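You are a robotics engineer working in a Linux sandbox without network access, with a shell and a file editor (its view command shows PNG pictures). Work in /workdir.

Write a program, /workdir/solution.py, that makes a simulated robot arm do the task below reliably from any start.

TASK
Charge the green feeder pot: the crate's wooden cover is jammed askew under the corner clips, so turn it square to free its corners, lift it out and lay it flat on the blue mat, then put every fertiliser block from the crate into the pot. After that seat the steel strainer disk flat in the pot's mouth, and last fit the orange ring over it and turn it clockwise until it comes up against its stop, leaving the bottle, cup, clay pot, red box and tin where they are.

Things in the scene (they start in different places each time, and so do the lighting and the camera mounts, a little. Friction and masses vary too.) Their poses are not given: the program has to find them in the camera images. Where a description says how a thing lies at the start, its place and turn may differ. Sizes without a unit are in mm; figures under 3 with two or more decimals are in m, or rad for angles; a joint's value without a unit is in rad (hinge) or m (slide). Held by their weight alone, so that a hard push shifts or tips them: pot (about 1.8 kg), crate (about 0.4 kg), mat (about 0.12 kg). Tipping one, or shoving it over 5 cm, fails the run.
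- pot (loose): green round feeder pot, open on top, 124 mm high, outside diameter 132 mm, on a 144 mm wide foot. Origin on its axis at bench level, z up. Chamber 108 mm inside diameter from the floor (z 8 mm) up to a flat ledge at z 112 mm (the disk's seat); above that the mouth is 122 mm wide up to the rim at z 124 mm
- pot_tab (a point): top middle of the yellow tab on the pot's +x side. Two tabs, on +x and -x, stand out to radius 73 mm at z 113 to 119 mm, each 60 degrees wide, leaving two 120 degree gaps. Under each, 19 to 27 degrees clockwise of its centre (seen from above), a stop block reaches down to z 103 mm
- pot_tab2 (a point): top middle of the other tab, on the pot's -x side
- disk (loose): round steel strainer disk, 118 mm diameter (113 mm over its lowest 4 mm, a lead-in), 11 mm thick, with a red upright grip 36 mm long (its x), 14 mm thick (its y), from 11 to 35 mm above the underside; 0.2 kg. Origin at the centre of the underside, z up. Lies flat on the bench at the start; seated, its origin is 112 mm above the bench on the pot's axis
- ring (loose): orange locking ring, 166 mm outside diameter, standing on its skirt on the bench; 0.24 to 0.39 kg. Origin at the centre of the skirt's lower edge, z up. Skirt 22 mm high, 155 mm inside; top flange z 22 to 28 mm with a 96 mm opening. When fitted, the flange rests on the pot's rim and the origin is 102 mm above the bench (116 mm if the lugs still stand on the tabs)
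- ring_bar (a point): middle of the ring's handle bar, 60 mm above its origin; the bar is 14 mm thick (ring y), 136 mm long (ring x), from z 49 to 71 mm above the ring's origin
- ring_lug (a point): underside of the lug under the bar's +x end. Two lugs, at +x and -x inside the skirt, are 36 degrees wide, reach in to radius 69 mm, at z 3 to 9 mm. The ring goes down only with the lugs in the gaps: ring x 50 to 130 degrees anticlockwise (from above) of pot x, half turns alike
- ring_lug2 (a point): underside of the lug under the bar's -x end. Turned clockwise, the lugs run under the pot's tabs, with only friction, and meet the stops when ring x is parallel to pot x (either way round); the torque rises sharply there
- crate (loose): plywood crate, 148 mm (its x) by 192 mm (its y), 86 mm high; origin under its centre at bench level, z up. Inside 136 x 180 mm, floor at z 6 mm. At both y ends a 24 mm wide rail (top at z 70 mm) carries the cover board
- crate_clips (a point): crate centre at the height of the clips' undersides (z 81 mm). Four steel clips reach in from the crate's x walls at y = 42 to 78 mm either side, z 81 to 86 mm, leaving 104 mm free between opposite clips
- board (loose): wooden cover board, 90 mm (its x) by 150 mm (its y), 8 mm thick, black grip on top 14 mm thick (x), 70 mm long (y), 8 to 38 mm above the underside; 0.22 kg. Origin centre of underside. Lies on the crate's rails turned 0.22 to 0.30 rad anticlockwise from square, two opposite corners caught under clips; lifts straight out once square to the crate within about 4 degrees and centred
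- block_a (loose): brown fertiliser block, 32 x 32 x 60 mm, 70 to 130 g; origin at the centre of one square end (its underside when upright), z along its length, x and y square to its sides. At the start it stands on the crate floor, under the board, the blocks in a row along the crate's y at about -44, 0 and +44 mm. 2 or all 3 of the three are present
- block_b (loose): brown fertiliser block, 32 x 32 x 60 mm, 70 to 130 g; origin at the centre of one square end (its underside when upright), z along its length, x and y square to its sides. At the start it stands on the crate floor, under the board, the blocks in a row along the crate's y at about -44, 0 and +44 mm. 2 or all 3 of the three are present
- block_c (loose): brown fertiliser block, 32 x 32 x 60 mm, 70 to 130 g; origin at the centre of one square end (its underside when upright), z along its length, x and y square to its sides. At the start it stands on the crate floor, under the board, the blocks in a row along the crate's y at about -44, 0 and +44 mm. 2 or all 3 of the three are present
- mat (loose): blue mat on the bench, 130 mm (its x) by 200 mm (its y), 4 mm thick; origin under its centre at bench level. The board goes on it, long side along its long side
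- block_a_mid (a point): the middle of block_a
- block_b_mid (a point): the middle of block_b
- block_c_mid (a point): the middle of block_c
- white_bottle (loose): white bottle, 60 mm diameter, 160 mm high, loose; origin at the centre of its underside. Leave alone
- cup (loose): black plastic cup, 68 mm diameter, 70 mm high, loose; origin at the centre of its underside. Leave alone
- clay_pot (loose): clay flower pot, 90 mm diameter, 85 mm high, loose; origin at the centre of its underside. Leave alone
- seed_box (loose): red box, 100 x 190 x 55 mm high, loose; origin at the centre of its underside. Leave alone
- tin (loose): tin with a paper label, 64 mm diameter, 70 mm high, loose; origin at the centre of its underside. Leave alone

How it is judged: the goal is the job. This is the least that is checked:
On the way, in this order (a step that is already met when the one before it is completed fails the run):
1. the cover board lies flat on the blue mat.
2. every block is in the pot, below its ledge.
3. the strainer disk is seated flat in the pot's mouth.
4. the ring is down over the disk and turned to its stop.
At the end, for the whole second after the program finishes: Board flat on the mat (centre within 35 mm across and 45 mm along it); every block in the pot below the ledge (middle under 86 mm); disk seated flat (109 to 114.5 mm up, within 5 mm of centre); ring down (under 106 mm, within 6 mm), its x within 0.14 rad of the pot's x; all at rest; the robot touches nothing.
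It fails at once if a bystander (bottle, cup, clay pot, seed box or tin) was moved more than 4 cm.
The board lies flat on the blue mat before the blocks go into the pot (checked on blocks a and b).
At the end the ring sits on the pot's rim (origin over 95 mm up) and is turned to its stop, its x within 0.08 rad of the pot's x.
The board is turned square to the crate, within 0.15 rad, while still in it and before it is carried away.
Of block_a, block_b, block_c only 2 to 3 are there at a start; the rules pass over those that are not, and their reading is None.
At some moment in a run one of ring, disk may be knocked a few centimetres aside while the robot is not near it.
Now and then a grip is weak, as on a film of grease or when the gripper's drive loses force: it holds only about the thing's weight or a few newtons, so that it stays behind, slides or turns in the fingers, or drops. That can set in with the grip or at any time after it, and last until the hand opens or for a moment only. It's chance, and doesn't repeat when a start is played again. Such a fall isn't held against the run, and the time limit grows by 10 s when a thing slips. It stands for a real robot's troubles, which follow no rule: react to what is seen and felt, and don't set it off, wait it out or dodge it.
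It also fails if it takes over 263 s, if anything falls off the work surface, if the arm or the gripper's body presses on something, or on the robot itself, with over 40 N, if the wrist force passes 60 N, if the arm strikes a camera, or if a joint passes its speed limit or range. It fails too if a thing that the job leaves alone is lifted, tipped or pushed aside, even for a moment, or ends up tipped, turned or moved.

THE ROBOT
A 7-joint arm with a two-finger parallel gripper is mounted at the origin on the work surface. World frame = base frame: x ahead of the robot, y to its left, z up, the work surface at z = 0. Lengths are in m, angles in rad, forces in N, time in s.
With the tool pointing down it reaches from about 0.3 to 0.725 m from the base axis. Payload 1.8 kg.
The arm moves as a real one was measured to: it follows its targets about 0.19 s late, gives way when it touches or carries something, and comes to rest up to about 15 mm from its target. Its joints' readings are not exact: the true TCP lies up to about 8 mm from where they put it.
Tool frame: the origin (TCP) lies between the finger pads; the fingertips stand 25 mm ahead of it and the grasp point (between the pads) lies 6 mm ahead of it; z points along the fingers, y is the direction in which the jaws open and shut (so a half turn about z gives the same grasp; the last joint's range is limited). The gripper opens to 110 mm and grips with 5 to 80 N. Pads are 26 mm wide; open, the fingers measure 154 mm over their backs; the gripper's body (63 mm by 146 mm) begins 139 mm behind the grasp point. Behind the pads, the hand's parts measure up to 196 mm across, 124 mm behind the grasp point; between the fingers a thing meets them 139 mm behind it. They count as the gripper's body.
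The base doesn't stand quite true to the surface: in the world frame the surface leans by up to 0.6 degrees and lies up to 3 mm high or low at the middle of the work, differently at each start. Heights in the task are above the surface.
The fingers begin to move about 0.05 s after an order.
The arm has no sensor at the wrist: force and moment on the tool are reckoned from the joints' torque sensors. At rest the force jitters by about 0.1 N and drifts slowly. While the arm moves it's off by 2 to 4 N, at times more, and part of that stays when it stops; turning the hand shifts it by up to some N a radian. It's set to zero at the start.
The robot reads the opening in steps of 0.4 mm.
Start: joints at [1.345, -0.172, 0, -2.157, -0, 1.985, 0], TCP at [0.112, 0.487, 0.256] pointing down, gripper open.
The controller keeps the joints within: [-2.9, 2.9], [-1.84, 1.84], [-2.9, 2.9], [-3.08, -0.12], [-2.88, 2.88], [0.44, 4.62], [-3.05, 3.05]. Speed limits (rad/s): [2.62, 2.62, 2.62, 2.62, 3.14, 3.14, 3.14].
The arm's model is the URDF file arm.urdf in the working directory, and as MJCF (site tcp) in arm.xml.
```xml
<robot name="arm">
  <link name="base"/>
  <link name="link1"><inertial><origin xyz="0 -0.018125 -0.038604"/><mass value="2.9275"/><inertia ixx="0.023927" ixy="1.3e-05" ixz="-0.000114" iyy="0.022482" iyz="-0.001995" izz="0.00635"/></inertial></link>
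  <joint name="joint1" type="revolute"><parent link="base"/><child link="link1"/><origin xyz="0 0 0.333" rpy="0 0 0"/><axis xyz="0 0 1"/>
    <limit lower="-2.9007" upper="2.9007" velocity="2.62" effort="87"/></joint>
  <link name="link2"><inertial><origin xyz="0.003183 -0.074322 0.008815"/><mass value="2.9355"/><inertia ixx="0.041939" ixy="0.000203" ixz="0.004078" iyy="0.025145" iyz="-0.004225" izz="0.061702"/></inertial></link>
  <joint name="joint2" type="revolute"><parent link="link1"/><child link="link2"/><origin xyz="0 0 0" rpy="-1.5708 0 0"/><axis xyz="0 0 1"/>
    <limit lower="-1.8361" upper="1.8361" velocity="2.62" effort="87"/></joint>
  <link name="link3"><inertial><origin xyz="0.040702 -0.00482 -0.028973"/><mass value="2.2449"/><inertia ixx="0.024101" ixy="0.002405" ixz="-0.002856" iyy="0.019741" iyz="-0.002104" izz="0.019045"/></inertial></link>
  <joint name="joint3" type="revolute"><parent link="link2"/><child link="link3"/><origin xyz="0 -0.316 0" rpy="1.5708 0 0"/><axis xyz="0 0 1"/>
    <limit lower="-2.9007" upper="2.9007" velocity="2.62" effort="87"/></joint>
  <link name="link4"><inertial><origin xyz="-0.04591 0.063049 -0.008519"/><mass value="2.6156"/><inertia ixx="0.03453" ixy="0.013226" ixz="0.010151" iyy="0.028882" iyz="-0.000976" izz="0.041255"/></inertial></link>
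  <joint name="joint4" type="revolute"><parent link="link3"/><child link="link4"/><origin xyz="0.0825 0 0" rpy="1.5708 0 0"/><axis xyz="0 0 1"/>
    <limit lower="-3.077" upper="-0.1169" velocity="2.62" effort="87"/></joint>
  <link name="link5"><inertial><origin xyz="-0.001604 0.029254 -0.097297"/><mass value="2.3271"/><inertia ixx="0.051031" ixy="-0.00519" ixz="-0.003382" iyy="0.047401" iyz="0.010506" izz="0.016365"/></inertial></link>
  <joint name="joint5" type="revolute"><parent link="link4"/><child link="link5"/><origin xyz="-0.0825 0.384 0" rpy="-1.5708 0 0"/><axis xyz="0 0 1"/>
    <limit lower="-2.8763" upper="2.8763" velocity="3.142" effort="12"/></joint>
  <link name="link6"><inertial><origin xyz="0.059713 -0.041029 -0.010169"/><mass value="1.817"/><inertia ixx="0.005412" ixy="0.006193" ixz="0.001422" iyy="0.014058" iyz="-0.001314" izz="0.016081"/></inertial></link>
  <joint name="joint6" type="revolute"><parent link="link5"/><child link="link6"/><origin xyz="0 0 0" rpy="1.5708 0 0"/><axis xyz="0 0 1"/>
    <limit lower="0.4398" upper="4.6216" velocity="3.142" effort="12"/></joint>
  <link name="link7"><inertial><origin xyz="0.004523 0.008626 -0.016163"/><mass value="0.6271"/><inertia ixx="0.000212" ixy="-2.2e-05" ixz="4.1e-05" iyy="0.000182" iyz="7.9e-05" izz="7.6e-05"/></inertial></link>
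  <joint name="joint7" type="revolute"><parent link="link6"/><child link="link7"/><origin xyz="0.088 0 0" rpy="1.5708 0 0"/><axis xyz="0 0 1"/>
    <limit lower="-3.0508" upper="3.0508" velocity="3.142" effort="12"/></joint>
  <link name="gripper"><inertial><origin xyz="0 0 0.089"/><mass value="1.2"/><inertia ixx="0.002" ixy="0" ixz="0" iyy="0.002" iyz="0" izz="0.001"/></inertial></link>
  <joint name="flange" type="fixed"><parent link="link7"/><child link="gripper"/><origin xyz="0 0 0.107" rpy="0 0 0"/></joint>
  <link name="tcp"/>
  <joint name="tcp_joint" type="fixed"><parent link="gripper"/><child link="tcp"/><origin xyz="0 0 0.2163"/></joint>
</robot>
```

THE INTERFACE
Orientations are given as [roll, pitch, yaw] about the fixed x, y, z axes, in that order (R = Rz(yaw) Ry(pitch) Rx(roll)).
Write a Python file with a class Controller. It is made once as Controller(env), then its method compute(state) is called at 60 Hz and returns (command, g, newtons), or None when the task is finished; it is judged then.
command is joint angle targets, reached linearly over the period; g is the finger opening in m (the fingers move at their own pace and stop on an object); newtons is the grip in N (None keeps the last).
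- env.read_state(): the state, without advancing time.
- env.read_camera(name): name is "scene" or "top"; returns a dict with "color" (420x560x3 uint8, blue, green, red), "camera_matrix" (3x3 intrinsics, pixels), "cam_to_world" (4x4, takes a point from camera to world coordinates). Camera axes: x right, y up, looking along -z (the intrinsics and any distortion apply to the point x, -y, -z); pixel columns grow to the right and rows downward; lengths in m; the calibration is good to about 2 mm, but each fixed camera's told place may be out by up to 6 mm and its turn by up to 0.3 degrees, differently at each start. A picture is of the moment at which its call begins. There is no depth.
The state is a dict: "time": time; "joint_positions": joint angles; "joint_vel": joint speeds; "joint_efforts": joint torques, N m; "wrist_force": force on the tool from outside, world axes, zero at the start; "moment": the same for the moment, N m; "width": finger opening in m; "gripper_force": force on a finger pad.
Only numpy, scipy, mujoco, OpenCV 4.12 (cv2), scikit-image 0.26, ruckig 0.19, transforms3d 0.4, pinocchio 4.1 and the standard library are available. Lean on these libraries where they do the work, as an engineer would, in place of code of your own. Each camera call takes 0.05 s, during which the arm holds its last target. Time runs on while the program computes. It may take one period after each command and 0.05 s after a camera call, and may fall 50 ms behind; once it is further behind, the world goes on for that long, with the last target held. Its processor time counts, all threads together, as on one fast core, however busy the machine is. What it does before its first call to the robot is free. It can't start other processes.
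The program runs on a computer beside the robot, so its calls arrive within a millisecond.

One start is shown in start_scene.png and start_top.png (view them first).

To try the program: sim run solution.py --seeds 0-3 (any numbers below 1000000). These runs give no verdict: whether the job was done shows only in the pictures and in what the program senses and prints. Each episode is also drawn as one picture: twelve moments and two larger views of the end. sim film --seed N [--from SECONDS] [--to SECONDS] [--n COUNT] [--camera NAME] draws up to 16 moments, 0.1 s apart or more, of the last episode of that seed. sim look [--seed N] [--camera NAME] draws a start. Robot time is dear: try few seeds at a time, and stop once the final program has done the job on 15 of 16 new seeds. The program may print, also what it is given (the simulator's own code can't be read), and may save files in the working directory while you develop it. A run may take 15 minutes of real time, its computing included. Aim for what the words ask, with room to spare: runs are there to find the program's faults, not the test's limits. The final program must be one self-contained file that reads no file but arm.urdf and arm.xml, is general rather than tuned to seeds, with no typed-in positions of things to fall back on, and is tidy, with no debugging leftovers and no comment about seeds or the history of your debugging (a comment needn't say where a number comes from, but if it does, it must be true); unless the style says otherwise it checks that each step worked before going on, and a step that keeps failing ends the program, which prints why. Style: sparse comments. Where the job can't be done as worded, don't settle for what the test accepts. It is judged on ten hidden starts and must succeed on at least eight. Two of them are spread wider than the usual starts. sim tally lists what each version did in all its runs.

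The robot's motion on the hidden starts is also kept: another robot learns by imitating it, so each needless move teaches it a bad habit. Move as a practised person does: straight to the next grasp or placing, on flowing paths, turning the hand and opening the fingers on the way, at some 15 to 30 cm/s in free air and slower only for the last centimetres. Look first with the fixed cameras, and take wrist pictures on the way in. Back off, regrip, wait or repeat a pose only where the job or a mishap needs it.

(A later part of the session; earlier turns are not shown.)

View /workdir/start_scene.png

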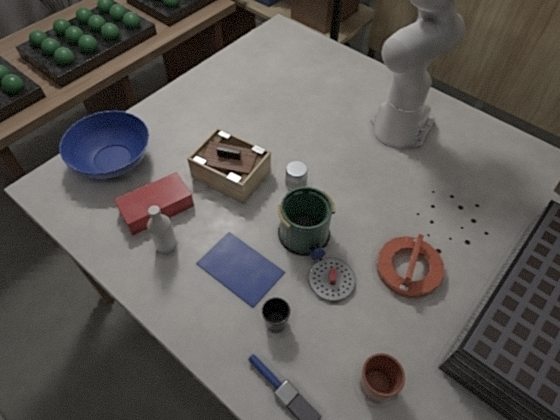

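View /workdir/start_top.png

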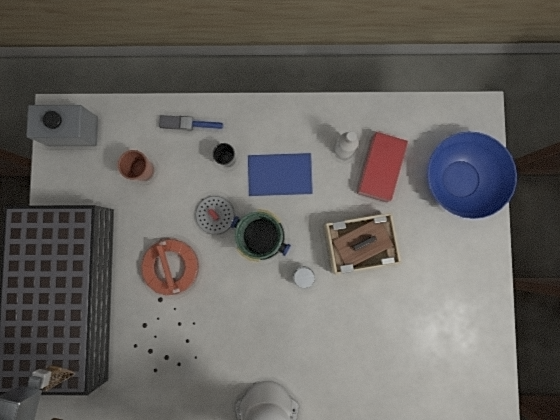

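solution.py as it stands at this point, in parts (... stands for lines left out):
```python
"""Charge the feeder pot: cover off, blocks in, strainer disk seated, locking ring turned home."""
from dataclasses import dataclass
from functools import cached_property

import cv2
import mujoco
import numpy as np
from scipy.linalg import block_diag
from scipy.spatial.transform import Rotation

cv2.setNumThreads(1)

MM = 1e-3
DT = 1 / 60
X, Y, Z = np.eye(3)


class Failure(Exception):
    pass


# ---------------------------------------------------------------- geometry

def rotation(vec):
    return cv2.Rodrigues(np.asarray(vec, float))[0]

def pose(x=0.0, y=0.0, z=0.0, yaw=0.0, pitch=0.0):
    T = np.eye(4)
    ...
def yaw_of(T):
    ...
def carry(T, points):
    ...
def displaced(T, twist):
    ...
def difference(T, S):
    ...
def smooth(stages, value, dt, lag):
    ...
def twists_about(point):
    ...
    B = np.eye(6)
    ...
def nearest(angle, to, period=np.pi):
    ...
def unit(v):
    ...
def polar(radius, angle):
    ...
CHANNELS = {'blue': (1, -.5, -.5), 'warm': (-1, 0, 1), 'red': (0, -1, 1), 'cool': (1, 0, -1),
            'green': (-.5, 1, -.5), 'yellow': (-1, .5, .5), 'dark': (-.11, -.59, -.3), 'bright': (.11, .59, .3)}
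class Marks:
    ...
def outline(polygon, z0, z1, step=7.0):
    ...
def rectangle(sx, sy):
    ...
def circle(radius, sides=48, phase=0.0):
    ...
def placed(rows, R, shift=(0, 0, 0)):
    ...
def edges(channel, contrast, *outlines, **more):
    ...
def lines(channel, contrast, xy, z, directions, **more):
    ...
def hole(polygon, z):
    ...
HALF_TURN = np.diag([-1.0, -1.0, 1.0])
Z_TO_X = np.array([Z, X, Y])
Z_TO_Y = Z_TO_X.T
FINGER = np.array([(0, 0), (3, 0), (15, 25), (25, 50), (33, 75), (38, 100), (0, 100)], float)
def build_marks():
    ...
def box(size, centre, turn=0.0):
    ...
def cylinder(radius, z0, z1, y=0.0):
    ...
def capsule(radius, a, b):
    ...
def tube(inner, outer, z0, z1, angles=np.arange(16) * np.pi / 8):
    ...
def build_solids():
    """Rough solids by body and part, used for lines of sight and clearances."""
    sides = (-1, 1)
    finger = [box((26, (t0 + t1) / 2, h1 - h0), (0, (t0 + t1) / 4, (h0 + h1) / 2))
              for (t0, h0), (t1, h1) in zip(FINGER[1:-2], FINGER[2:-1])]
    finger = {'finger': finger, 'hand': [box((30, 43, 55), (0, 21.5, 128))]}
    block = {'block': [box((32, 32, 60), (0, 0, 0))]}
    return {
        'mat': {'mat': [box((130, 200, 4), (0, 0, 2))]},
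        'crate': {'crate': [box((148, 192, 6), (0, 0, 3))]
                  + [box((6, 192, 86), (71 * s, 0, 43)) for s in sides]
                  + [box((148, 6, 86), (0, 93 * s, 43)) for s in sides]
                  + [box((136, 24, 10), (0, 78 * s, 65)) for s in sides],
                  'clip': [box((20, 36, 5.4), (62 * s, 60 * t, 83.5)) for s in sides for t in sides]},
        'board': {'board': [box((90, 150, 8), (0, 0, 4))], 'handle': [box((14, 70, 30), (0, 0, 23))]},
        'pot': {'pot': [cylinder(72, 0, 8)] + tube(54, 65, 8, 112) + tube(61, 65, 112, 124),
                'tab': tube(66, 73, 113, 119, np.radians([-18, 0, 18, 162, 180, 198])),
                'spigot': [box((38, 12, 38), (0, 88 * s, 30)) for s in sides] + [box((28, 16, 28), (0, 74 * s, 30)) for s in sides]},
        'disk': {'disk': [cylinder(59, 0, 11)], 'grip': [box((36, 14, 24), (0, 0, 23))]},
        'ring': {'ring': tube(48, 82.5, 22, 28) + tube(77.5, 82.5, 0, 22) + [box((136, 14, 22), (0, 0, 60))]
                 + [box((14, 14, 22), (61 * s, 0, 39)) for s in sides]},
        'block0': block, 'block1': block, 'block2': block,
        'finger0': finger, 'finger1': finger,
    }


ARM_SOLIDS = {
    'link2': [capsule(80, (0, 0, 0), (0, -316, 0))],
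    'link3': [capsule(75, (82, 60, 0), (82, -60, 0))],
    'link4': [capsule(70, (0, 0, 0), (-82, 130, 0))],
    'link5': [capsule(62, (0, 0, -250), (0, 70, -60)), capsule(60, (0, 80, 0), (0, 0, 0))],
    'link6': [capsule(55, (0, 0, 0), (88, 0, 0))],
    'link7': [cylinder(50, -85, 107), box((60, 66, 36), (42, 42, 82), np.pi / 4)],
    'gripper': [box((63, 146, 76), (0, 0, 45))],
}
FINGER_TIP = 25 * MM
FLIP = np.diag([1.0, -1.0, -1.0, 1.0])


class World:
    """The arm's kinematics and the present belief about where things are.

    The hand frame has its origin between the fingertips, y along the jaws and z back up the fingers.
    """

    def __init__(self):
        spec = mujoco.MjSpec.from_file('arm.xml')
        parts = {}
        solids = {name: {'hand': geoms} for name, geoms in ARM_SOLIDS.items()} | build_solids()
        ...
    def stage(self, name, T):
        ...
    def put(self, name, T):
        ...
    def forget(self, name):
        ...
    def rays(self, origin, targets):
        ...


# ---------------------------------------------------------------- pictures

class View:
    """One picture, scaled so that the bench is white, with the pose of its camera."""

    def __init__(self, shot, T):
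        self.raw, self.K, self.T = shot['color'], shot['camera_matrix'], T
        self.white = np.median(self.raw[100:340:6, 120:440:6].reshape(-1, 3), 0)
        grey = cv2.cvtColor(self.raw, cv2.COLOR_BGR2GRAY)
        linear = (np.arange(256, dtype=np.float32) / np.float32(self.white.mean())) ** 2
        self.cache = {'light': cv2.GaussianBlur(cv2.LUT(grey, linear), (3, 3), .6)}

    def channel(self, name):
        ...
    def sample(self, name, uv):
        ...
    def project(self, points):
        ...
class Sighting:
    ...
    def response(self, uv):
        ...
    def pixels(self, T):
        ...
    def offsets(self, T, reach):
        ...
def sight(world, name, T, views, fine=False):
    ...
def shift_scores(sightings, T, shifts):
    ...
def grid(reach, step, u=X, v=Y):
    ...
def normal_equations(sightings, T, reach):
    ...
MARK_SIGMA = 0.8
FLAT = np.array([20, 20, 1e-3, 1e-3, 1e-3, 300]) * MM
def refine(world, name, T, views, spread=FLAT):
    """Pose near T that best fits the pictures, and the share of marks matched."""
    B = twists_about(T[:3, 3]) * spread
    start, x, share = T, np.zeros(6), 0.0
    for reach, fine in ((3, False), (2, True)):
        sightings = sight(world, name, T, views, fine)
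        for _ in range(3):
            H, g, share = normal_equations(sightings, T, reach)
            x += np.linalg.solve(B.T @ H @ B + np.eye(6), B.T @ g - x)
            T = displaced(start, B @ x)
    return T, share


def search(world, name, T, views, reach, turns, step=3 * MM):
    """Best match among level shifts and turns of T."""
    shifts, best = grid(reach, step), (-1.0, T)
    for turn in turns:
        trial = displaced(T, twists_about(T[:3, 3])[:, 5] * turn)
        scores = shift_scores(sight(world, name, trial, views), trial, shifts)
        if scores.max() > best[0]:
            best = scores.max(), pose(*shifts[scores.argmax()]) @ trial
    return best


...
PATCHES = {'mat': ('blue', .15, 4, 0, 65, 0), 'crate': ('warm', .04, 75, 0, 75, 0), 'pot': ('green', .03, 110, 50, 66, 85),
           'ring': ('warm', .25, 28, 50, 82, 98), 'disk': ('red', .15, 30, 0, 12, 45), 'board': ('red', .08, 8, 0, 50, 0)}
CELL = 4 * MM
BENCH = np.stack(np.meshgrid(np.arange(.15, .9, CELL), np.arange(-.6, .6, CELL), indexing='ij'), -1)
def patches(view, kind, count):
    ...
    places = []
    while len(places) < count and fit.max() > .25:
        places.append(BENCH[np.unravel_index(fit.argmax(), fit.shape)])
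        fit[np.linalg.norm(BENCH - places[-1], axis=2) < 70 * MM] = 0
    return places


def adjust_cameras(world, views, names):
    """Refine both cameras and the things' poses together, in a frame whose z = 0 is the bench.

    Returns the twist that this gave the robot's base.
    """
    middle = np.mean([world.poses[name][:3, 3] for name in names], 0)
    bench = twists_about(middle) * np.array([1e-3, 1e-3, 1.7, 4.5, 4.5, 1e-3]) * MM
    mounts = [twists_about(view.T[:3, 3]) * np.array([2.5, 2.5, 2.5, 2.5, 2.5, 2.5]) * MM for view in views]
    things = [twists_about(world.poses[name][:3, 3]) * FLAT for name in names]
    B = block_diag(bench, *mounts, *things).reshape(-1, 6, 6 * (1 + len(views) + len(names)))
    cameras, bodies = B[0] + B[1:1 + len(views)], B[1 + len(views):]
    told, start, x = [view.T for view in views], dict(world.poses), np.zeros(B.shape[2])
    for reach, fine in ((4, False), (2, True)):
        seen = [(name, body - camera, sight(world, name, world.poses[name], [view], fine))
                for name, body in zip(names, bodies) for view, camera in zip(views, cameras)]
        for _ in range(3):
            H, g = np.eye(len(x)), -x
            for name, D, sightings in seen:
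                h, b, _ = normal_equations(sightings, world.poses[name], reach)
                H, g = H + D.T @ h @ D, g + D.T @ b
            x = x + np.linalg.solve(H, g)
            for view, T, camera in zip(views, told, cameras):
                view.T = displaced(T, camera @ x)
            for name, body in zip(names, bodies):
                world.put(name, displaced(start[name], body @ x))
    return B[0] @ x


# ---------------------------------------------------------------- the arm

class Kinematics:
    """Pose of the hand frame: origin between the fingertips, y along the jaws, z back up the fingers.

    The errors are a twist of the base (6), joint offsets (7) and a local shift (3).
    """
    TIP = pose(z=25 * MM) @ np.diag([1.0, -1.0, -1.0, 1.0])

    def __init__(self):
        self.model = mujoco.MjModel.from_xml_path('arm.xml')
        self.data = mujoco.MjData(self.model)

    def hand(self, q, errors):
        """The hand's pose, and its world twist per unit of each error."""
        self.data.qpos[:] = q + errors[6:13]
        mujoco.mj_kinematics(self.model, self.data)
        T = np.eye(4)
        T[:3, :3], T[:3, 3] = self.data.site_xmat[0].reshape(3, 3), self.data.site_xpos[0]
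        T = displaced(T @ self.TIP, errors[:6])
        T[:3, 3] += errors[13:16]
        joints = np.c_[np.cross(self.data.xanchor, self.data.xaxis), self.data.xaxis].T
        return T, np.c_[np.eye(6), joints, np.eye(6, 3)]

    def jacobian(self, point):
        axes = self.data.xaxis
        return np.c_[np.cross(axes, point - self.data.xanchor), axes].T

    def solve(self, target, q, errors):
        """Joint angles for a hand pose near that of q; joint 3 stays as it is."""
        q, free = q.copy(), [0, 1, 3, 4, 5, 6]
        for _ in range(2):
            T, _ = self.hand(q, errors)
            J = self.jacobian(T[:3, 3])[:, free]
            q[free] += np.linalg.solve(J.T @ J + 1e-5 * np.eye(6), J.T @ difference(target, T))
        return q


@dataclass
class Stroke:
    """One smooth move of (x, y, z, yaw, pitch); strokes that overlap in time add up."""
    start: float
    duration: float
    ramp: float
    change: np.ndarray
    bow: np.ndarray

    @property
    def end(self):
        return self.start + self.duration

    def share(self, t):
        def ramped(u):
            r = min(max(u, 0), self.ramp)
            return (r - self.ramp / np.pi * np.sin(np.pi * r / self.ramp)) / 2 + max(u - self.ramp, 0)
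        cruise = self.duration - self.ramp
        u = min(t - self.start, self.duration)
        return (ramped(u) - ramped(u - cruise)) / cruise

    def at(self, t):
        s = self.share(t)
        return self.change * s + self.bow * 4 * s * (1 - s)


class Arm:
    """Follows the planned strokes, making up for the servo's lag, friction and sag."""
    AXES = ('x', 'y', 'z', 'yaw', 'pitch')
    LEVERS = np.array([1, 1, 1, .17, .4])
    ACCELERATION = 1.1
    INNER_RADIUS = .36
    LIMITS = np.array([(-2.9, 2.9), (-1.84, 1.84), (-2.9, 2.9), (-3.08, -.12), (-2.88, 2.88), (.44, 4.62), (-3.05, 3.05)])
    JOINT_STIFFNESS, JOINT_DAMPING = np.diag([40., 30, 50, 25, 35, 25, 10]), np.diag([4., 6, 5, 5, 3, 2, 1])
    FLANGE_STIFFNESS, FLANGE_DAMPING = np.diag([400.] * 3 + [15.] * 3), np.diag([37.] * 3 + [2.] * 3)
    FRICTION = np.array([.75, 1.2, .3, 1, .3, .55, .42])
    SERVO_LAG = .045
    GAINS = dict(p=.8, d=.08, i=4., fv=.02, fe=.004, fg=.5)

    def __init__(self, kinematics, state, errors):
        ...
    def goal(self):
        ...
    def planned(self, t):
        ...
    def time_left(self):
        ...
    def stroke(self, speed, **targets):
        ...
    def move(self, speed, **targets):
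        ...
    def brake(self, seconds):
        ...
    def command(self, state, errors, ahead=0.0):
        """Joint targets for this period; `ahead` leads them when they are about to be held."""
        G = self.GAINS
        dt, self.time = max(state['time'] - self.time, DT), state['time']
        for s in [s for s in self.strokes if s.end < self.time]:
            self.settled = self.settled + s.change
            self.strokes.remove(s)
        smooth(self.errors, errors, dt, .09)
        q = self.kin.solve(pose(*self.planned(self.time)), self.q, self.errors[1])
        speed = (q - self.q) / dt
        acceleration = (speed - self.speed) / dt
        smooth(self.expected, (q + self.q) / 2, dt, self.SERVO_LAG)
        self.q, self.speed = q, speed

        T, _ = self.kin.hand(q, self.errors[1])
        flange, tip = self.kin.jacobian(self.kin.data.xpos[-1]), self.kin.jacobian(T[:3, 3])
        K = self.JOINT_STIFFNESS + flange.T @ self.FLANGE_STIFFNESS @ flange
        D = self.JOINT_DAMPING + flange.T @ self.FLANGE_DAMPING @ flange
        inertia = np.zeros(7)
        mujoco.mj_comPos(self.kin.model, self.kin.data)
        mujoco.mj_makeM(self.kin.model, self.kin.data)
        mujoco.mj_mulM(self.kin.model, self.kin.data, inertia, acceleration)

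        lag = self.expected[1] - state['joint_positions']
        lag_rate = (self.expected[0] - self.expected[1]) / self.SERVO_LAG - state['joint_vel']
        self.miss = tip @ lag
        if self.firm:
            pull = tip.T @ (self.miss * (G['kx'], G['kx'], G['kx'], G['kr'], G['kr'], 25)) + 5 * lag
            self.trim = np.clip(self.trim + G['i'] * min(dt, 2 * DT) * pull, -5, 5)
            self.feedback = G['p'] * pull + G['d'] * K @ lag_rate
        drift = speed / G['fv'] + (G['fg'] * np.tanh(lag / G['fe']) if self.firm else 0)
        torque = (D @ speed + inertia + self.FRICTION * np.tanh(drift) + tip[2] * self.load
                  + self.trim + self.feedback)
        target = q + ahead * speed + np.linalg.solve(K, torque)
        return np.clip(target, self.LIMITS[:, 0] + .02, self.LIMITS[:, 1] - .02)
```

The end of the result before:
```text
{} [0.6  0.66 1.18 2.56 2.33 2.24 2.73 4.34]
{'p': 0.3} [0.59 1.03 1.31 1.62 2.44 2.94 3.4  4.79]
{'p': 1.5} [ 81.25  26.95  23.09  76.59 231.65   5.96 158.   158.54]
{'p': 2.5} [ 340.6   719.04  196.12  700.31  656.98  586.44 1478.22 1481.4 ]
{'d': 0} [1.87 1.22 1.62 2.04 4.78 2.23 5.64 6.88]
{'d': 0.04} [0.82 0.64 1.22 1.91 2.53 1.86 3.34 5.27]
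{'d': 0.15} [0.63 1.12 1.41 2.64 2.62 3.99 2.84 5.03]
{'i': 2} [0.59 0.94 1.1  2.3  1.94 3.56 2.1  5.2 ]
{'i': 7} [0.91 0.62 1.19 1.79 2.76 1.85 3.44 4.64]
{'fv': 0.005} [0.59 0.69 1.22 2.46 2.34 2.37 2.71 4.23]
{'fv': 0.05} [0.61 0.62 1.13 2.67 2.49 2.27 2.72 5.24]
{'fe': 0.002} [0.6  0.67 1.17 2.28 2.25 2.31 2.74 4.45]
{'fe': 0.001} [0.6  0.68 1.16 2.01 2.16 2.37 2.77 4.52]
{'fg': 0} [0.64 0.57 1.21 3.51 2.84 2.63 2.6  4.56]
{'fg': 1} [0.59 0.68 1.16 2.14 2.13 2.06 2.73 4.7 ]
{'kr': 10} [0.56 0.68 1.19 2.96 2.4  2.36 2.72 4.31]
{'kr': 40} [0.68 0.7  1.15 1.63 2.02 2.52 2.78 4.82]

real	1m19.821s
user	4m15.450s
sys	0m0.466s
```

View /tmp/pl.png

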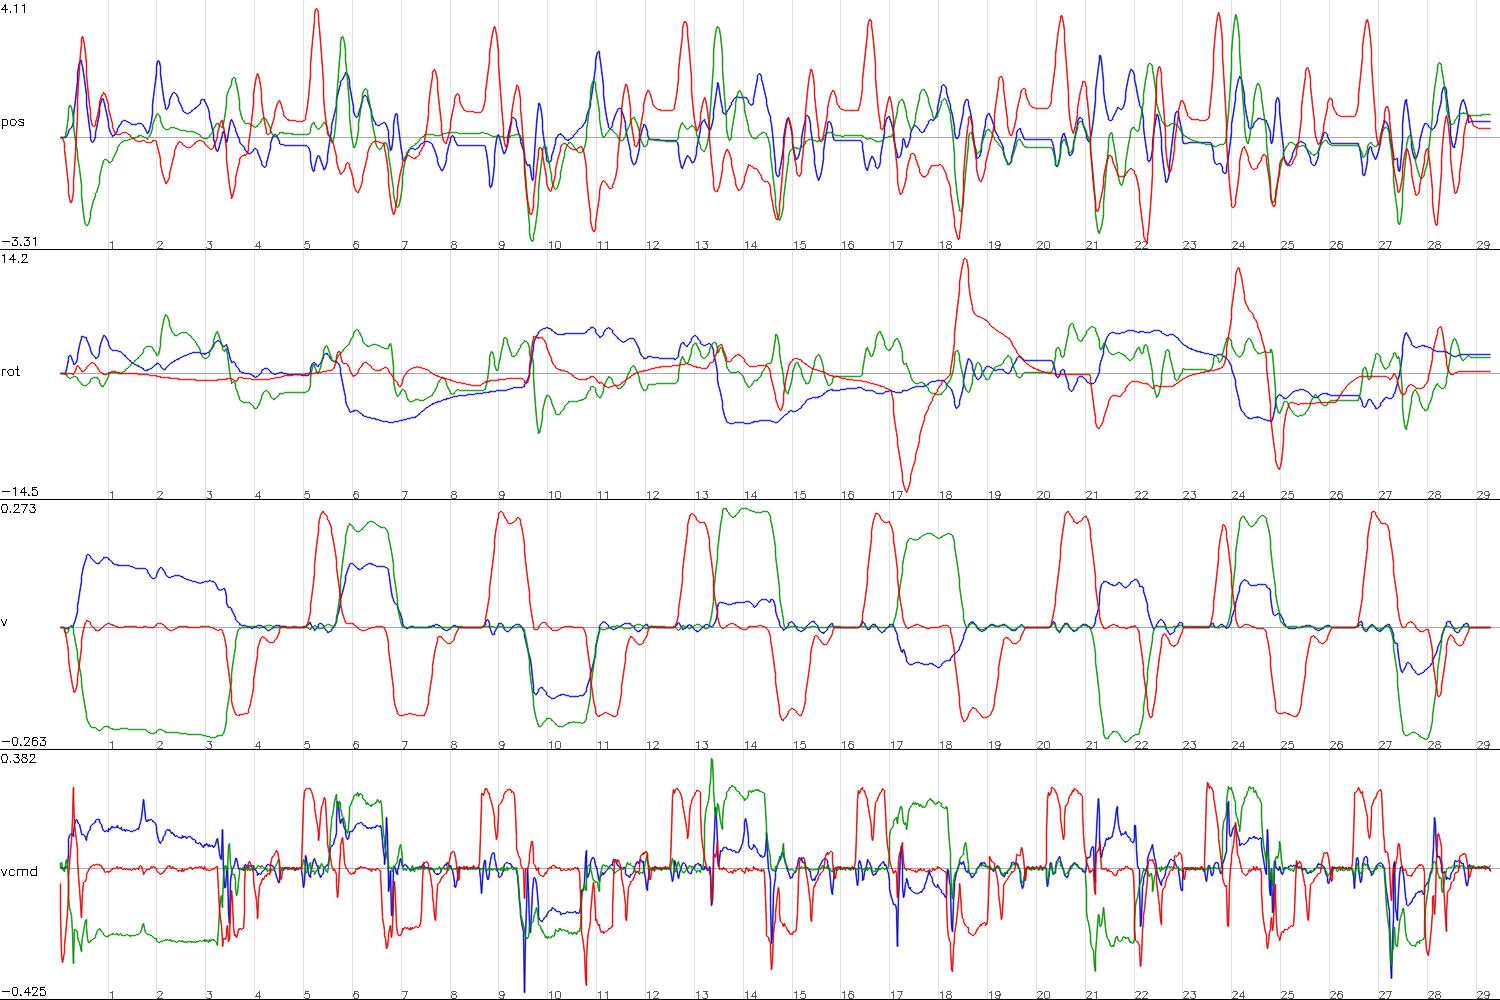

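```bash
cd /workdir; python - <<'E'
s=open('solution.py').read()
s=s.replace("    GAINS = dict(p=.8, d=.08, i=4., fv=.02, fe=.004, fg=.5)\n","    PULL = np.array([600., 600, 600, 20, 20, 25])\n")
s=s.replace("        G = self.GAINS\n","")
a=s.index("        if self.firm:\n"); b=s.index("        target = q + ahead")
s=s[:a]+'''        sliding = speed / .04
        if self.firm:
            pull = tip.T @ (self.PULL * self.miss) + 5 * lag
            self.trim = np.clip(self.trim + 3.5 * DT * pull, -5, 5)
            self.feedback = .5 * pull + .07 * K @ lag_rate
            sliding += .8 * np.tanh(lag / .002)
        else:
            self.feedback *= .8
        torque = (D @ speed + inertia + self.FRICTION * np.tanh(sliding) + tip[2] * self.load
                  + self.trim + self.feedback)
'''+s[b:]
s=s.replace("ACCELERATION = 1.1","ACCELERATION = .85")
s=s.replace("FINGER_TIP = 25 * MM\nFLIP = np.diag([1.0, -1.0, -1.0, 1.0])\n","")
s=s.replace('''"""The arm's kinematics and the present belief about where things are.

    The hand frame has its origin between the fingertips, y along the jaws and z back up the fingers.
    """''','''"""The present belief about where things are."""''')
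s=s.replace("""    def __init__(self, shot, T):
        self.raw, self.K, self.T = shot['color'], shot['camera_matrix'], T
""","""    def __init__(self, shot, T, state=None):
        self.raw, self.K, self.T, self.state = shot['color'], shot['camera_matrix'], T, state
""")
s=s.replace("from functools import cached_property\n","").replace("from dataclasses import dataclass\n","import time\nfrom collections import deque\nfrom dataclasses import dataclass\n")
s=s.replace('''class Failure(Exception):
    pass
''','''BUSY = 'busy'


class Mishap(Exception):
    """A step went wrong in a way that another try may mend."""


class Failure(Exception):
    """The job cannot go on."""
''')
s=s.replace('''            best = scores.max(), pose(*shifts[scores.argmax()]) @ trial
''','''            best = scores.max(), pose(*shifts[scores.argmax()]) @ trial
        yield BUSY
''')
s=s.replace('''            T = displaced(start, B @ x)
    return T, share''','''            T = displaced(start, B @ x)
        yield BUSY
    return T, share''')
s+='''

class HandEye:
    """Kalman filter for where the hand, and the thing in it, really are in the cameras' bench frame.

    The state is the 16 errors of the kinematics and a twist of the held thing in the hand frame.
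    """
    LOCAL = .7 * MM

    def __init__(self, kinematics, world, base):
        self.kin, self.world = kinematics, world
        self.x = np.r_[base, np.zeros(16)]
        B = twists_about(np.mean([T[:3, 3] for T in world.poses.values()], 0)) * np.array([3.5, 3.5, 2.5, 4, 4, 3]) * MM
        self.P = block_diag(B @ B.T, np.eye(7) * .003 ** 2, np.eye(3) * self.LOCAL ** 2, np.eye(6) * 1e-10)
        self.held, self.grip, self.place = None, np.eye(4), np.zeros(3)

    @property
    def errors(self):
        return self.x[:16]

    def in_hand(self, x=None):
        return displaced(self.grip, (self.x if x is None else x)[16:])

    def frames(self, state, x=None):
        """Poses of the hand, the fingers and the held thing, each with its twist per unit of the state."""
        x = self.x if x is None else x
        H, S = self.kin.hand(state['joint_positions'], x)
        out = {'hand': (H, np.c_[S, np.zeros((6, 6))])}
        for k in range(2):
            out[f'finger{k}'] = H @ pose(yaw=k * np.pi) @ pose(y=state['width'] / 2), out['hand'][1]
        if self.held:
            out[self.held] = H @ self.in_hand(x), np.c_[S, twists_about(H[:3, 3]) @ block_diag(H[:3, :3], H[:3, :3])]
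        return out

    def stage(self, state, x=None):
        frames = self.frames(state, x)
        self.world.data.qpos[:] = state['joint_positions']
        for name in frames.keys() - {'hand'}:
            self.world.stage(name, frames[name][0])
        return frames

    def age(self, state):
        """The local shift fades as the hand moves on."""
        place = self.frames(state)['hand'][0][:3, 3]
        keep = np.ones(len(self.x))
        keep[13:16] = np.exp(-np.linalg.norm(place - self.place) / .3)
        self.P = self.P * np.outer(keep, keep) + np.diag(1 - keep ** 2) * self.LOCAL ** 2
        self.x, self.place = self.x * keep, place

    def update(self, state, directions, miss, sigma):
        """Take in by how much the held thing's origin and turn differ from the estimate along some directions."""
        self.age(state)
        T, S = self.frames(state)[self.held]
        C = directions @ np.linalg.solve(twists_about(T[:3, 3]), S)
        gain = self.P @ C.T @ np.linalg.inv(C @ self.P @ C.T + np.diag(np.square(sigma)))
        self.x = self.x + gain @ miss
        self.P = self.P - gain @ C @ self.P

    def take(self, state, name, T):
        """The jaws centre and square the thing; along them and in height it stays where it lay."""
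        H = self.frames(state)['hand'][0]
        G = np.linalg.solve(H, T)
        self.grip = pose(G[0, 3], 0, G[2, 3], pitch=np.arctan2(G[0, 2], G[2, 2]))
        self.grip = self.grip @ pose(yaw=nearest(0, yaw_of(G), np.pi / 2))
        self.held, self.x[16:] = name, 0
        self.P = block_diag(self.P[:16, :16], np.diag(np.square([.02, .0003, .02, .004, .05, .006])))
        rows = np.array([np.r_[H[:3, 0], 0, 0, 0], np.r_[Z, 0, 0, 0], np.r_[0, 0, 0, H[:3, 1]]])
        self.update(state, rows, rows @ difference(T, H @ self.grip), [.7 * MM, .4 * MM, .004])

    def rest(self, state, height):
        self.update(state, np.eye(6)[2:3], [height - self.frames(state)[self.held][0][2, 3]], [.5 * MM])

    def see(self, view, names):
        """Correct the state by a picture of the named frames; returns the share of marks matched, 0 if refused."""
        self.age(view.state)
        frames = self.stage(view.state)
        origin, S = frames[names[0]][0][:3, 3], frames[names[0]][1]
        C = view.T[:3, :2].T @ np.linalg.solve(twists_about(origin), S)[:3]
        spread, x = C @ self.P @ C.T, self.x
        if np.trace(spread) > (2.5 * MM) ** 2:
            shifts = grid(min(3 * np.sqrt(np.trace(spread)), 18 * MM), 1.5 * MM, *view.T[:3, :2].T)
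            scores = sum(shift_scores(sight(self.world, n, frames[n][0], [view]), frames[n][0], shifts) for n in names)
            x = x + self.P @ C.T @ np.linalg.solve(spread, shifts[scores.argmax()] @ view.T[:3, :2])
            yield BUSY
        frames = self.stage(view.state, x)
        seen = {n: sight(self.world, n, frames[n][0], [view], fine=True) for n in names}
        if sum(len(s.local) for n in names for s in seen[n]) < 25:
            return 0.0
        B = twists_about(origin) * np.array([.5, .5, .5, 5, 5, 5]) * MM
        for _ in range(4):
            fits = [normal_equations(seen[n], frames[n][0], 2) for n in names]
            h, g = sum(f[0] for f in fits), sum(f[1] for f in fits)
            blur = np.eye(6) + h @ B @ B.T
            information = S.T @ np.linalg.solve(blur, h) @ S
            P = np.linalg.solve(np.eye(len(x)) + self.P @ information, self.P)
            x = self.x + P @ (S.T @ np.linalg.solve(blur, g) + information @ (x - self.x))
            frames = self.frames(view.state, x)
        share = np.average([f[2] for f in fits], weights=[sum(len(s.local) for s in seen[n]) for n in names])
        if share < .5:
            return 0.0
        self.x, self.P = x, (P + P.T) / 2
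        yield BUSY
        return share


# ---------------------------------------------------------------- the job

FAST, CREEP = .27, .028
TRANSIT = .18
RIM, SEAT, RING_DOWN, RAILS, MAT_TOP = 124 * MM, 112 * MM, 102 * MM, 70 * MM, 4 * MM


@dataclass
class Hold:
    """How a thing is gripped."""
    frame: np.ndarray
    thickness: float
    opening: float
    force: float
    weight: float


HOLDS = {'board': Hold(pose(z=14 * MM, yaw=np.pi / 2), 14 * MM, 42 * MM, 50, 2.2),
         'disk': Hold(pose(z=15 * MM), 14 * MM, 36 * MM, 50, 2.0),
         'ring': Hold(pose(z=52 * MM), 14 * MM, 40 * MM, 60, 3.1),
         'block': Hold(pose(z=8 * MM), 32 * MM, 48 * MM, 40, 1.0)}
ALL_TURNS = np.arange(-np.pi / 2, np.pi / 2, np.pi / 24)


class Controller:
    def __init__(self, env):
        self.env, self.world, self.kin = env, World(), Kinematics()
        self.arm = self.eye = self.state = None
        self.cameras = {}
        self.opening, self.force, self.ahead = 110 * MM, 30, 0.0
        self.loads = deque(maxlen=30)
        self.steps = self.job()

    def compute(self, state):
        self.state, began = state, time.process_time()
        self.loads.append(np.r_[state['wrist_force'], state['moment']])
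        try:
            while next(self.steps) == BUSY and (self.arm is None or time.process_time() - began < .008):
                pass
        except StopIteration:
            return None
        except Failure as failure:
            print('Stopped:', failure)
            return None
        ahead, self.ahead = self.ahead, 0.0
        return self.arm.command(state, self.eye.errors, ahead), self.opening, self.force

    def job(self):
        yield from self.survey()
        yield from self.move_cover()
        yield from self.move_blocks()
        yield from self.seat_disk()
        yield from self.lock_ring()
        yield from self.until(lambda: self.arm.time_left() <= 0)
        yield from self.wait(.2)

    # ---- waiting and moving

    def until(self, done):
        while not done():
            yield
            held = self.eye.held
            if held and self.state['width'] < HOLDS[held.rstrip('012')].thickness - 6 * MM:
                raise Mishap(f'the {held} slipped out of the fingers')

    def wait(self, seconds):
        end = self.state['time'] + seconds
        yield from self.until(lambda: self.state['time'] >= end)

    def nearly(self, stroke, seconds):
        yield from self.until(lambda: self.state['time'] >= stroke.end - seconds)

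    def settle(self, tolerance=1.5 * MM):
        yield from self.until(lambda: self.arm.time_left() <= 0)
        end = self.state['time'] + 1
        yield from self.until(lambda: np.linalg.norm(self.arm.miss[:3]) < tolerance or self.state['time'] > end)

    def frame(self, name='hand'):
        return self.eye.frames(self.state)[name][0]

    def aim(self, H, speed=FAST):
        """Steer the hand across to the place and heading of pose H."""
        yaw = nearest(yaw_of(H), self.arm.goal[3], 2 * np.pi) if self.arm.goal[3] is None else self.unwrapped(H)
        return self.arm.move(speed, x=H[0, 3], y=H[1, 3], yaw=yaw, pitch=-np.arcsin(H[2, 0]))

    @staticmethod
    def unwrapped(H):
        return nearest(yaw_of(H), np.arctan2(H[1, 3], H[0, 3]), 2 * np.pi)

    def rise(self, below=0.0):
        """Go up to travelling height; `below` is how far the held thing reaches under the fingertips."""
        if abs(self.arm.goal[2] - TRANSIT - below) > 2 * MM:
            self.arm.move(FAST, z=TRANSIT + below)

    def cross(self, H, clear):
        """Set off towards pose H once the rising hand passes height `clear`."""
        yield from self.until(lambda: self.arm.planned(self.state['time'])[2] >= min(clear, self.arm.goal[2] - 5 * MM))
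        return self.aim(H)

    def pressure(self):
        """Change in the force and moment over the last half second."""
        loads = np.array(self.loads)
        return loads[-4:].mean(0) - np.median(loads[:18], 0)

    def relax(self):
        """Ease the plan to where the hand has come to be."""
        H = self.frame()
        return self.arm.move(CREEP, x=H[0, 3], y=H[1, 3], z=H[2, 3], yaw=self.unwrapped(H))

    # ---- looking

    def look(self, *cameras):
        views = []
        for name in cameras:
            if self.arm:
                self.ahead = .025
                yield
            state, shot = self.env.read_state(), self.env.read_camera(name)
            views.append(View(shot, self.cameras.get(name, shot['cam_to_world']), state))
        if self.eye:
            self.eye.stage(views[-1].state)
        return views

    def glance(self):
        """A picture on the way that corrects where the hand and its load are."""
        views = yield from self.look('scene')
        yield from self.eye.see(views[0], ['finger0', 'finger1'])
        if self.eye.held in ('board', 'disk', 'ring'):
            yield from self.eye.see(views[0], [self.eye.held])
        self.eye.stage(views[0].state)
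        return views

    def find(self, name, views):
        """Search the bench for a thing standing on it."""
        reach = {'mat': 40, 'crate': 28}.get(name, 12) * MM
        best = 0.0, None
        for place in patches(views[0], name, 4):
            if all(np.linalg.norm(place - T[:2, 3]) > .1 for other, T in self.world.poses.items() if other != name):
                found = yield from search(self.world, name, pose(*place), views, reach, ALL_TURNS, 4 * MM)
                best = max(best, found, key=lambda f: f[0])
                if best[0] > .62:
                    break
        if best[0] < .45:
            raise Failure(f'the {name} is nowhere to be seen')
        T, _ = yield from refine(self.world, name, best[1], views)
        self.world.put(name, T)

    def track(self, name, views):
        """Check a thing against its last known place; look for it afresh if it has been knocked away."""
        T, share = yield from refine(self.world, name, self.world.poses[name], views)
        if share < .55:
            yield from self.find(name, views)
        elif np.linalg.norm(difference(T, self.world.poses[name])[:3]) > 2 * MM:
            self.world.put(name, T)
        else:
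            self.world.stage(name, self.world.poses[name])

    def survey(self):
        world = self.world
        world.data.qpos[:] = self.state['joint_positions']
        top, scene = views = yield from self.look('top', 'scene')
        names = ['pot', 'mat', 'ring', 'disk']
        for name in names:
            yield from self.find(name, [top])
        shifts = grid(24 * MM, 3 * MM)
        scores = sum(shift_scores(sight(world, n, world.poses[n], [scene]), world.poses[n], shifts) for n in names)
        apart = shifts[scores.argmax()]
        told = scene.T
        scene.T = pose(*-apart) @ told
        yield from self.find('crate', views)
        names.append('crate')
        scene.T = told
        base = adjust_cameras(world, views, names, apart)
        self.cameras = {'top': top.T, 'scene': scene.T}
        _, T = yield from search(world, 'board', world.poses['crate'] @ pose(z=RAILS), views, 8 * MM, (.22, .26, .3), 2 * MM)
        T, share = yield from refine(world, 'board', T, views)
        if share < .4:
            raise Failure('the cover board is not to be seen in the crate')
        world.put('board', T)
        self.eye = HandEye(self.kin, world, base)
        self.arm = Arm(self.kin, self.env.read_state(), self.eye.errors)
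        yield

    # ---- picking and placing

    def grasp_pose(self, name, heading):
        """Of the two like grasps, the one nearer to a heading."""
        H = self.world.poses[name] @ HOLDS[name.rstrip('012')].frame
        return pose(*H[:3, 3], nearest(yaw_of(H), heading))

    def pick(self, name, grasp, clear):
        """Fly to a thing and grip it; grasp() gives the hand's pose for where the thing is thought to lie."""
        hold = HOLDS[name.rstrip('012')]
        self.rise()
        across = yield from self.cross(grasp(), clear)
        self.opening = hold.opening
        for lead in (2.4, 1.7, 1.0):
            if across.end - self.state['time'] > lead - .3 or lead == 1.0:
                yield from self.nearly(across, lead)
                views = yield from self.glance()
        if name in ('disk', 'ring'):
            yield from self.track(name, views)
        if np.linalg.norm(grasp()[:2, 3] - self.arm.goal[:2]) > MM:
            across = self.aim(grasp())
        yield from self.nearly(across, .45)
        down = self.arm.move(.22, z=grasp()[2, 3] + 12 * MM)
        yield from self.nearly(down, .7)
        yield from self.glance()
        yield from self.nearly(down, .3)
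        self.arm.move(.05, z=grasp()[2, 3])
        yield from self.settle()
        self.arm.firm, self.opening, self.force = False, 0.0, hold.force
        yield from self.wait(.35)
        if abs(self.state['width'] - hold.thickness) > 4 * MM:
            raise Mishap(f'the fingers missed the {name}')
        self.eye.take(self.state, name, self.world.poses[name])

    def hand_for(self, T):
        return T @ np.linalg.inv(self.eye.in_hand())

    def lift(self, below):
        self.arm.firm, self.arm.load = True, HOLDS[self.eye.held.rstrip('012')].weight
        self.rise(below)

    def bring(self, T, clear, slow):
        """Carry the held thing over and down towards pose T until it touches; returns its height then."""
        across = yield from self.cross(self.hand_for(T), clear)
        yield from self.nearly(across, .85)
        yield from self.glance()
        self.aim(self.hand_for(T))
        yield from self.nearly(across, .4)
        down = self.arm.move(.22, z=self.hand_for(T)[2, 3] + slow)
        yield from self.nearly(down, .25)
        down = self.arm.move(CREEP, z=self.hand_for(T)[2, 3] - 7 * MM)
        yield from self.glance()
        self.aim(self.hand_for(T))
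        yield from self.wait(.15)
        yield from self.until(lambda: self.pressure()[2] > 3.5 or self.arm.time_left() <= 0)
        self.arm.brake(.05)
        self.arm.firm = False
        yield from self.wait(.15)
        return self.frame(self.eye.held)[2, 3]

    def release(self, opening=None):
        name, self.arm.load = self.eye.held, 0.0
        self.world.put(name, self.frame(name))
        self.relax()
        self.eye.held, self.opening = None, opening or HOLDS[name.rstrip('012')].opening
        yield from self.wait(.25)
        self.arm.firm = True

    # ---- the steps

    def move_cover(self):
        poses = self.world.poses
        heading = self.arm.goal[3]
        yield from self.pick('board', lambda: self.grasp_pose('board', heading), TRANSIT)
        yield from self.glance()
        square = pose(*poses['crate'][:2, 3], RAILS, nearest(yaw_of(poses['crate']), yaw_of(self.frame('board'))))
        self.arm.firm = True
        self.aim(self.hand_for(square), .08)
        yield from self.settle()
        yield from self.glance()
        self.arm.load = 2.2
        up = self.arm.move(.05, z=self.arm.goal[2] + 20 * MM)
        yield from self.nearly(up, .25)
        self.lift(14 * MM)
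        T = pose(*poses['mat'][:2, 3], MAT_TOP, nearest(yaw_of(poses['mat']), yaw_of(square)))
        height = yield from self.bring(T, .13, 14 * MM)
        print('board', height)
        self.eye.rest(self.state, MAT_TOP)
        yield from self.release()
        self.rise()

    def move_blocks(self):
        yield

    def seat_disk(self):
        heading = self.arm.goal[3]
        yield from self.pick('disk', lambda: self.grasp_pose('disk', heading), .14)
        self.lift(15 * MM)
        T = pose(*self.world.poses['pot'][:2, 3], SEAT, yaw_of(self.frame('disk')))
        height = yield from self.bring(T, .13, 34 * MM)
        print('disk', height)
        self.eye.rest(self.state, SEAT)
        yield from self.release()
        self.rise()

    def lock_ring(self):
        heading = self.arm.goal[3]
        pot = self.world.poses['pot']
        yield from self.pick('ring', lambda: self.grasp_pose('ring', heading), .16)
        self.lift(52 * MM)
        entry = np.radians(72)
        T = pose(*pot[:2, 3], RING_DOWN, nearest(yaw_of(pot) + entry, yaw_of(self.frame('ring'))))
        height = yield from self.bring(T, .165, 42 * MM)
        print('ring', height)
        self.arm.load = 0.0
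        stop = self.arm.goal[3] - entry
        turn = self.arm.move(.17, yaw=stop + .2)
        yield from self.nearly(turn, .25)
        self.arm.move(.04, yaw=stop - .15)
        yield from self.until(lambda: self.pressure()[5] > .35 or self.arm.time_left() <= 0)
        print('stop', self.unwrapped(self.frame()) - stop, self.pressure())
        self.arm.brake(.05)
        yield from self.wait(.15)
        yield from self.release()
        self.arm.move(FAST, z=self.arm.goal[2] + .07)
'''
s=s.replace("yaw = nearest(yaw_of(H), self.arm.goal[3], 2 * np.pi) if self.arm.goal[3] is None else self.unwrapped(H)\n        return self.arm.move(speed, x=H[0, 3], y=H[1, 3], yaw=yaw,","return self.arm.move(speed, x=H[0, 3], y=H[1, 3], yaw=self.unwrapped(H),")
# start the adjustment from the measured disagreement between the cameras
s=s.replace("def adjust_cameras(world, views, names):","def adjust_cameras(world, views, names, apart):")
s=s.replace("""    for reach, fine in ((4, False), (2, True)):
""","""    x[12:15] = -apart / (2.5 * MM)
    views[1].T = pose(*-apart) @ told[1]
    for reach, fine in ((4, False), (2, True)):
""")
open('solution.py','w').write(s)
E
cat > dev/logtail.py <<'E'

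# ---- dev logging
import pickle as _pk, os as _os
_Base=Controller
class Controller(_Base):
    def __init__(s,env):
        super().__init__(env); s.L=[]; s.V=[]
        globals()['print']=lambda *a,_p=__import__('builtins').print:_p(f"[{s.state['time']:.1f}]",*[np.round(x,4) if isinstance(x,(float,np.ndarray)) else x for x in a])
    def look(s,*c):
        vs=yield from super().look(*c)
        for n,v in zip(c,vs): s.V.append(dict(cam=n,raw=v.raw,K=v.K,T=v.T,state=v.state,poses=dict(s.world.poses),eye=s.eye and (s.eye.x.copy(),s.eye.P.copy(),s.eye.held,s.eye.grip.copy())))
        return vs
    def dump(s):
        key=int(s.V[0]['T'][0,3]*1e6)
        _pk.dump(dict(L=s.L,V=s.V,cams=s.cameras,poses=s.world.poses,eye=s.eye and s.eye.x),open(f'/workdir/data/run_{key}.pkl','wb')); print('log',key)
    def compute(s,st):
        t=time.process_time()
        try: c=super().compute(st)
        except BaseException: s.dump(); raise
        if c is None: s.dump()
        else: s.L.append(dict(st,cmd=c[0],g=c[1],miss=s.arm.miss.copy(),hand=s.frame(),firm=s.arm.firm,cpu=time.process_time()-t,x=s.eye.x.copy(),plan=s.arm.planned(s.arm.time)))
        return c
_see=HandEye.see
def _see2(self,view,names):
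    a=self.frames(view.state)[names[0]][0]; r=yield from _see(self,view,names); b=self.frames(view.state)[names[0]][0]
    if VERBOSE: print('  see',names[0],round(float(r),2),(difference(b,a)*1000).round(1))
    return r
HandEye.see=_see2
VERBOSE=True
E
cat > dev/exp1.py <<'E'
def _mb(self):
    pot=self.world.poses['pot']; self.opening=.0; self.force=5
    a=yield from self.cross(pose(*pot[:3,3],yaw=2.2),.14)
    yield from self.settle(); yield from self.look('top','scene'); yield from self.glance(); yield from self.wait(.5)
    for z in (.10,.085,.07,.055,.04,.025):
        self.arm.move(.1,z=z); yield from self.settle(); yield from self.wait(.1)
        self.opening=.11; yield from self.wait(.7); print('depth under ledge',.112-self.frame()[2,3],'width',self.state['width'],self.state['gripper_force'],self.arm.miss[:3])
        self.opening=.01; yield from self.wait(.4)
    self.rise()
Controller.move_blocks=_mb
E
cat solution.py dev/exp1.py dev/logtail.py > dev/run.py; time sim run dev/run.py --seeds 1
```

```text
seed 1: stopped at 18.37 s: the force at the wrist passed 60 N (18.37 s, 0.31 s of it while the program computed)
  peaks (forces smoothed over 0.04 s; joint_speed as a share of its limit): {'wrist_N': 60.3, 'joint_speed': 0.57}
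  printed:
    [1.3]   see finger0 0.81 [-2.9  2.5  1.5  0.7 -0.4  1.7]
    [2.0]   see finger0 0.79 [-1.2  0.7 -1.5 -0.8  1.6  2. ]
    [2.7]   see finger0 0.81 [-0.   0.3 -0.5 -0.1  0.4  1.4]
    [3.3]   see finger0 0.79 [ 0.8  0.4 -0.3  0.6  0.5  1.7]
    [4.6]   see finger0 0.81 [-0.3 -0.2  0.2 -0.2  0.8 -0.6]
    [4.6]   see board 0.73 [ 0.5  0.8 -0.1 -1.   1.3  1.1]
    [5.5]   see finger0 0.72 [ 0.1 -0.1 -0.1 -0.2 -0.4  0.3]
    [5.5]   see board 0.86 [-0.  -0.2  0.  -1.5  1.8  1.1]
    [6.9]   see finger0 0.82 [ 0.3 -0.  -0.3 -0.4  0.8  0.3]
    [6.9]   see board 0.74 [-0.   0.2 -0.1  0.4  0.6  1.2]
    [8.2]   see finger0 0.81 [-0.1 -0.1  0.1 -0.1 -0.2  0. ]
    [8.3]   see board 0.75 [-0.  -0.1 -0.  -0.5  0.6 -0.6]
    [9.0] board 0.0019
    [11.7]   see finger0 0.0 [-0.  -0.  -0.3  0.   0.   0. ]
    [15.1] depth under ledge -0.0215 width 0.0146 19.4697 [-0.0017  0.     -0.0332]
    [17.8] depth under ledge -0.0208 width 0.0146 26.3514 [-0.0031 -0.0002 -0.0472]
seed 1 drawn, picture: /workdir/pics/film_28_1.png
1 run

real	1m10.168s
user	0m0.041s
sys	0m0.034s
```

View /workdir/pics/film_28_1.png

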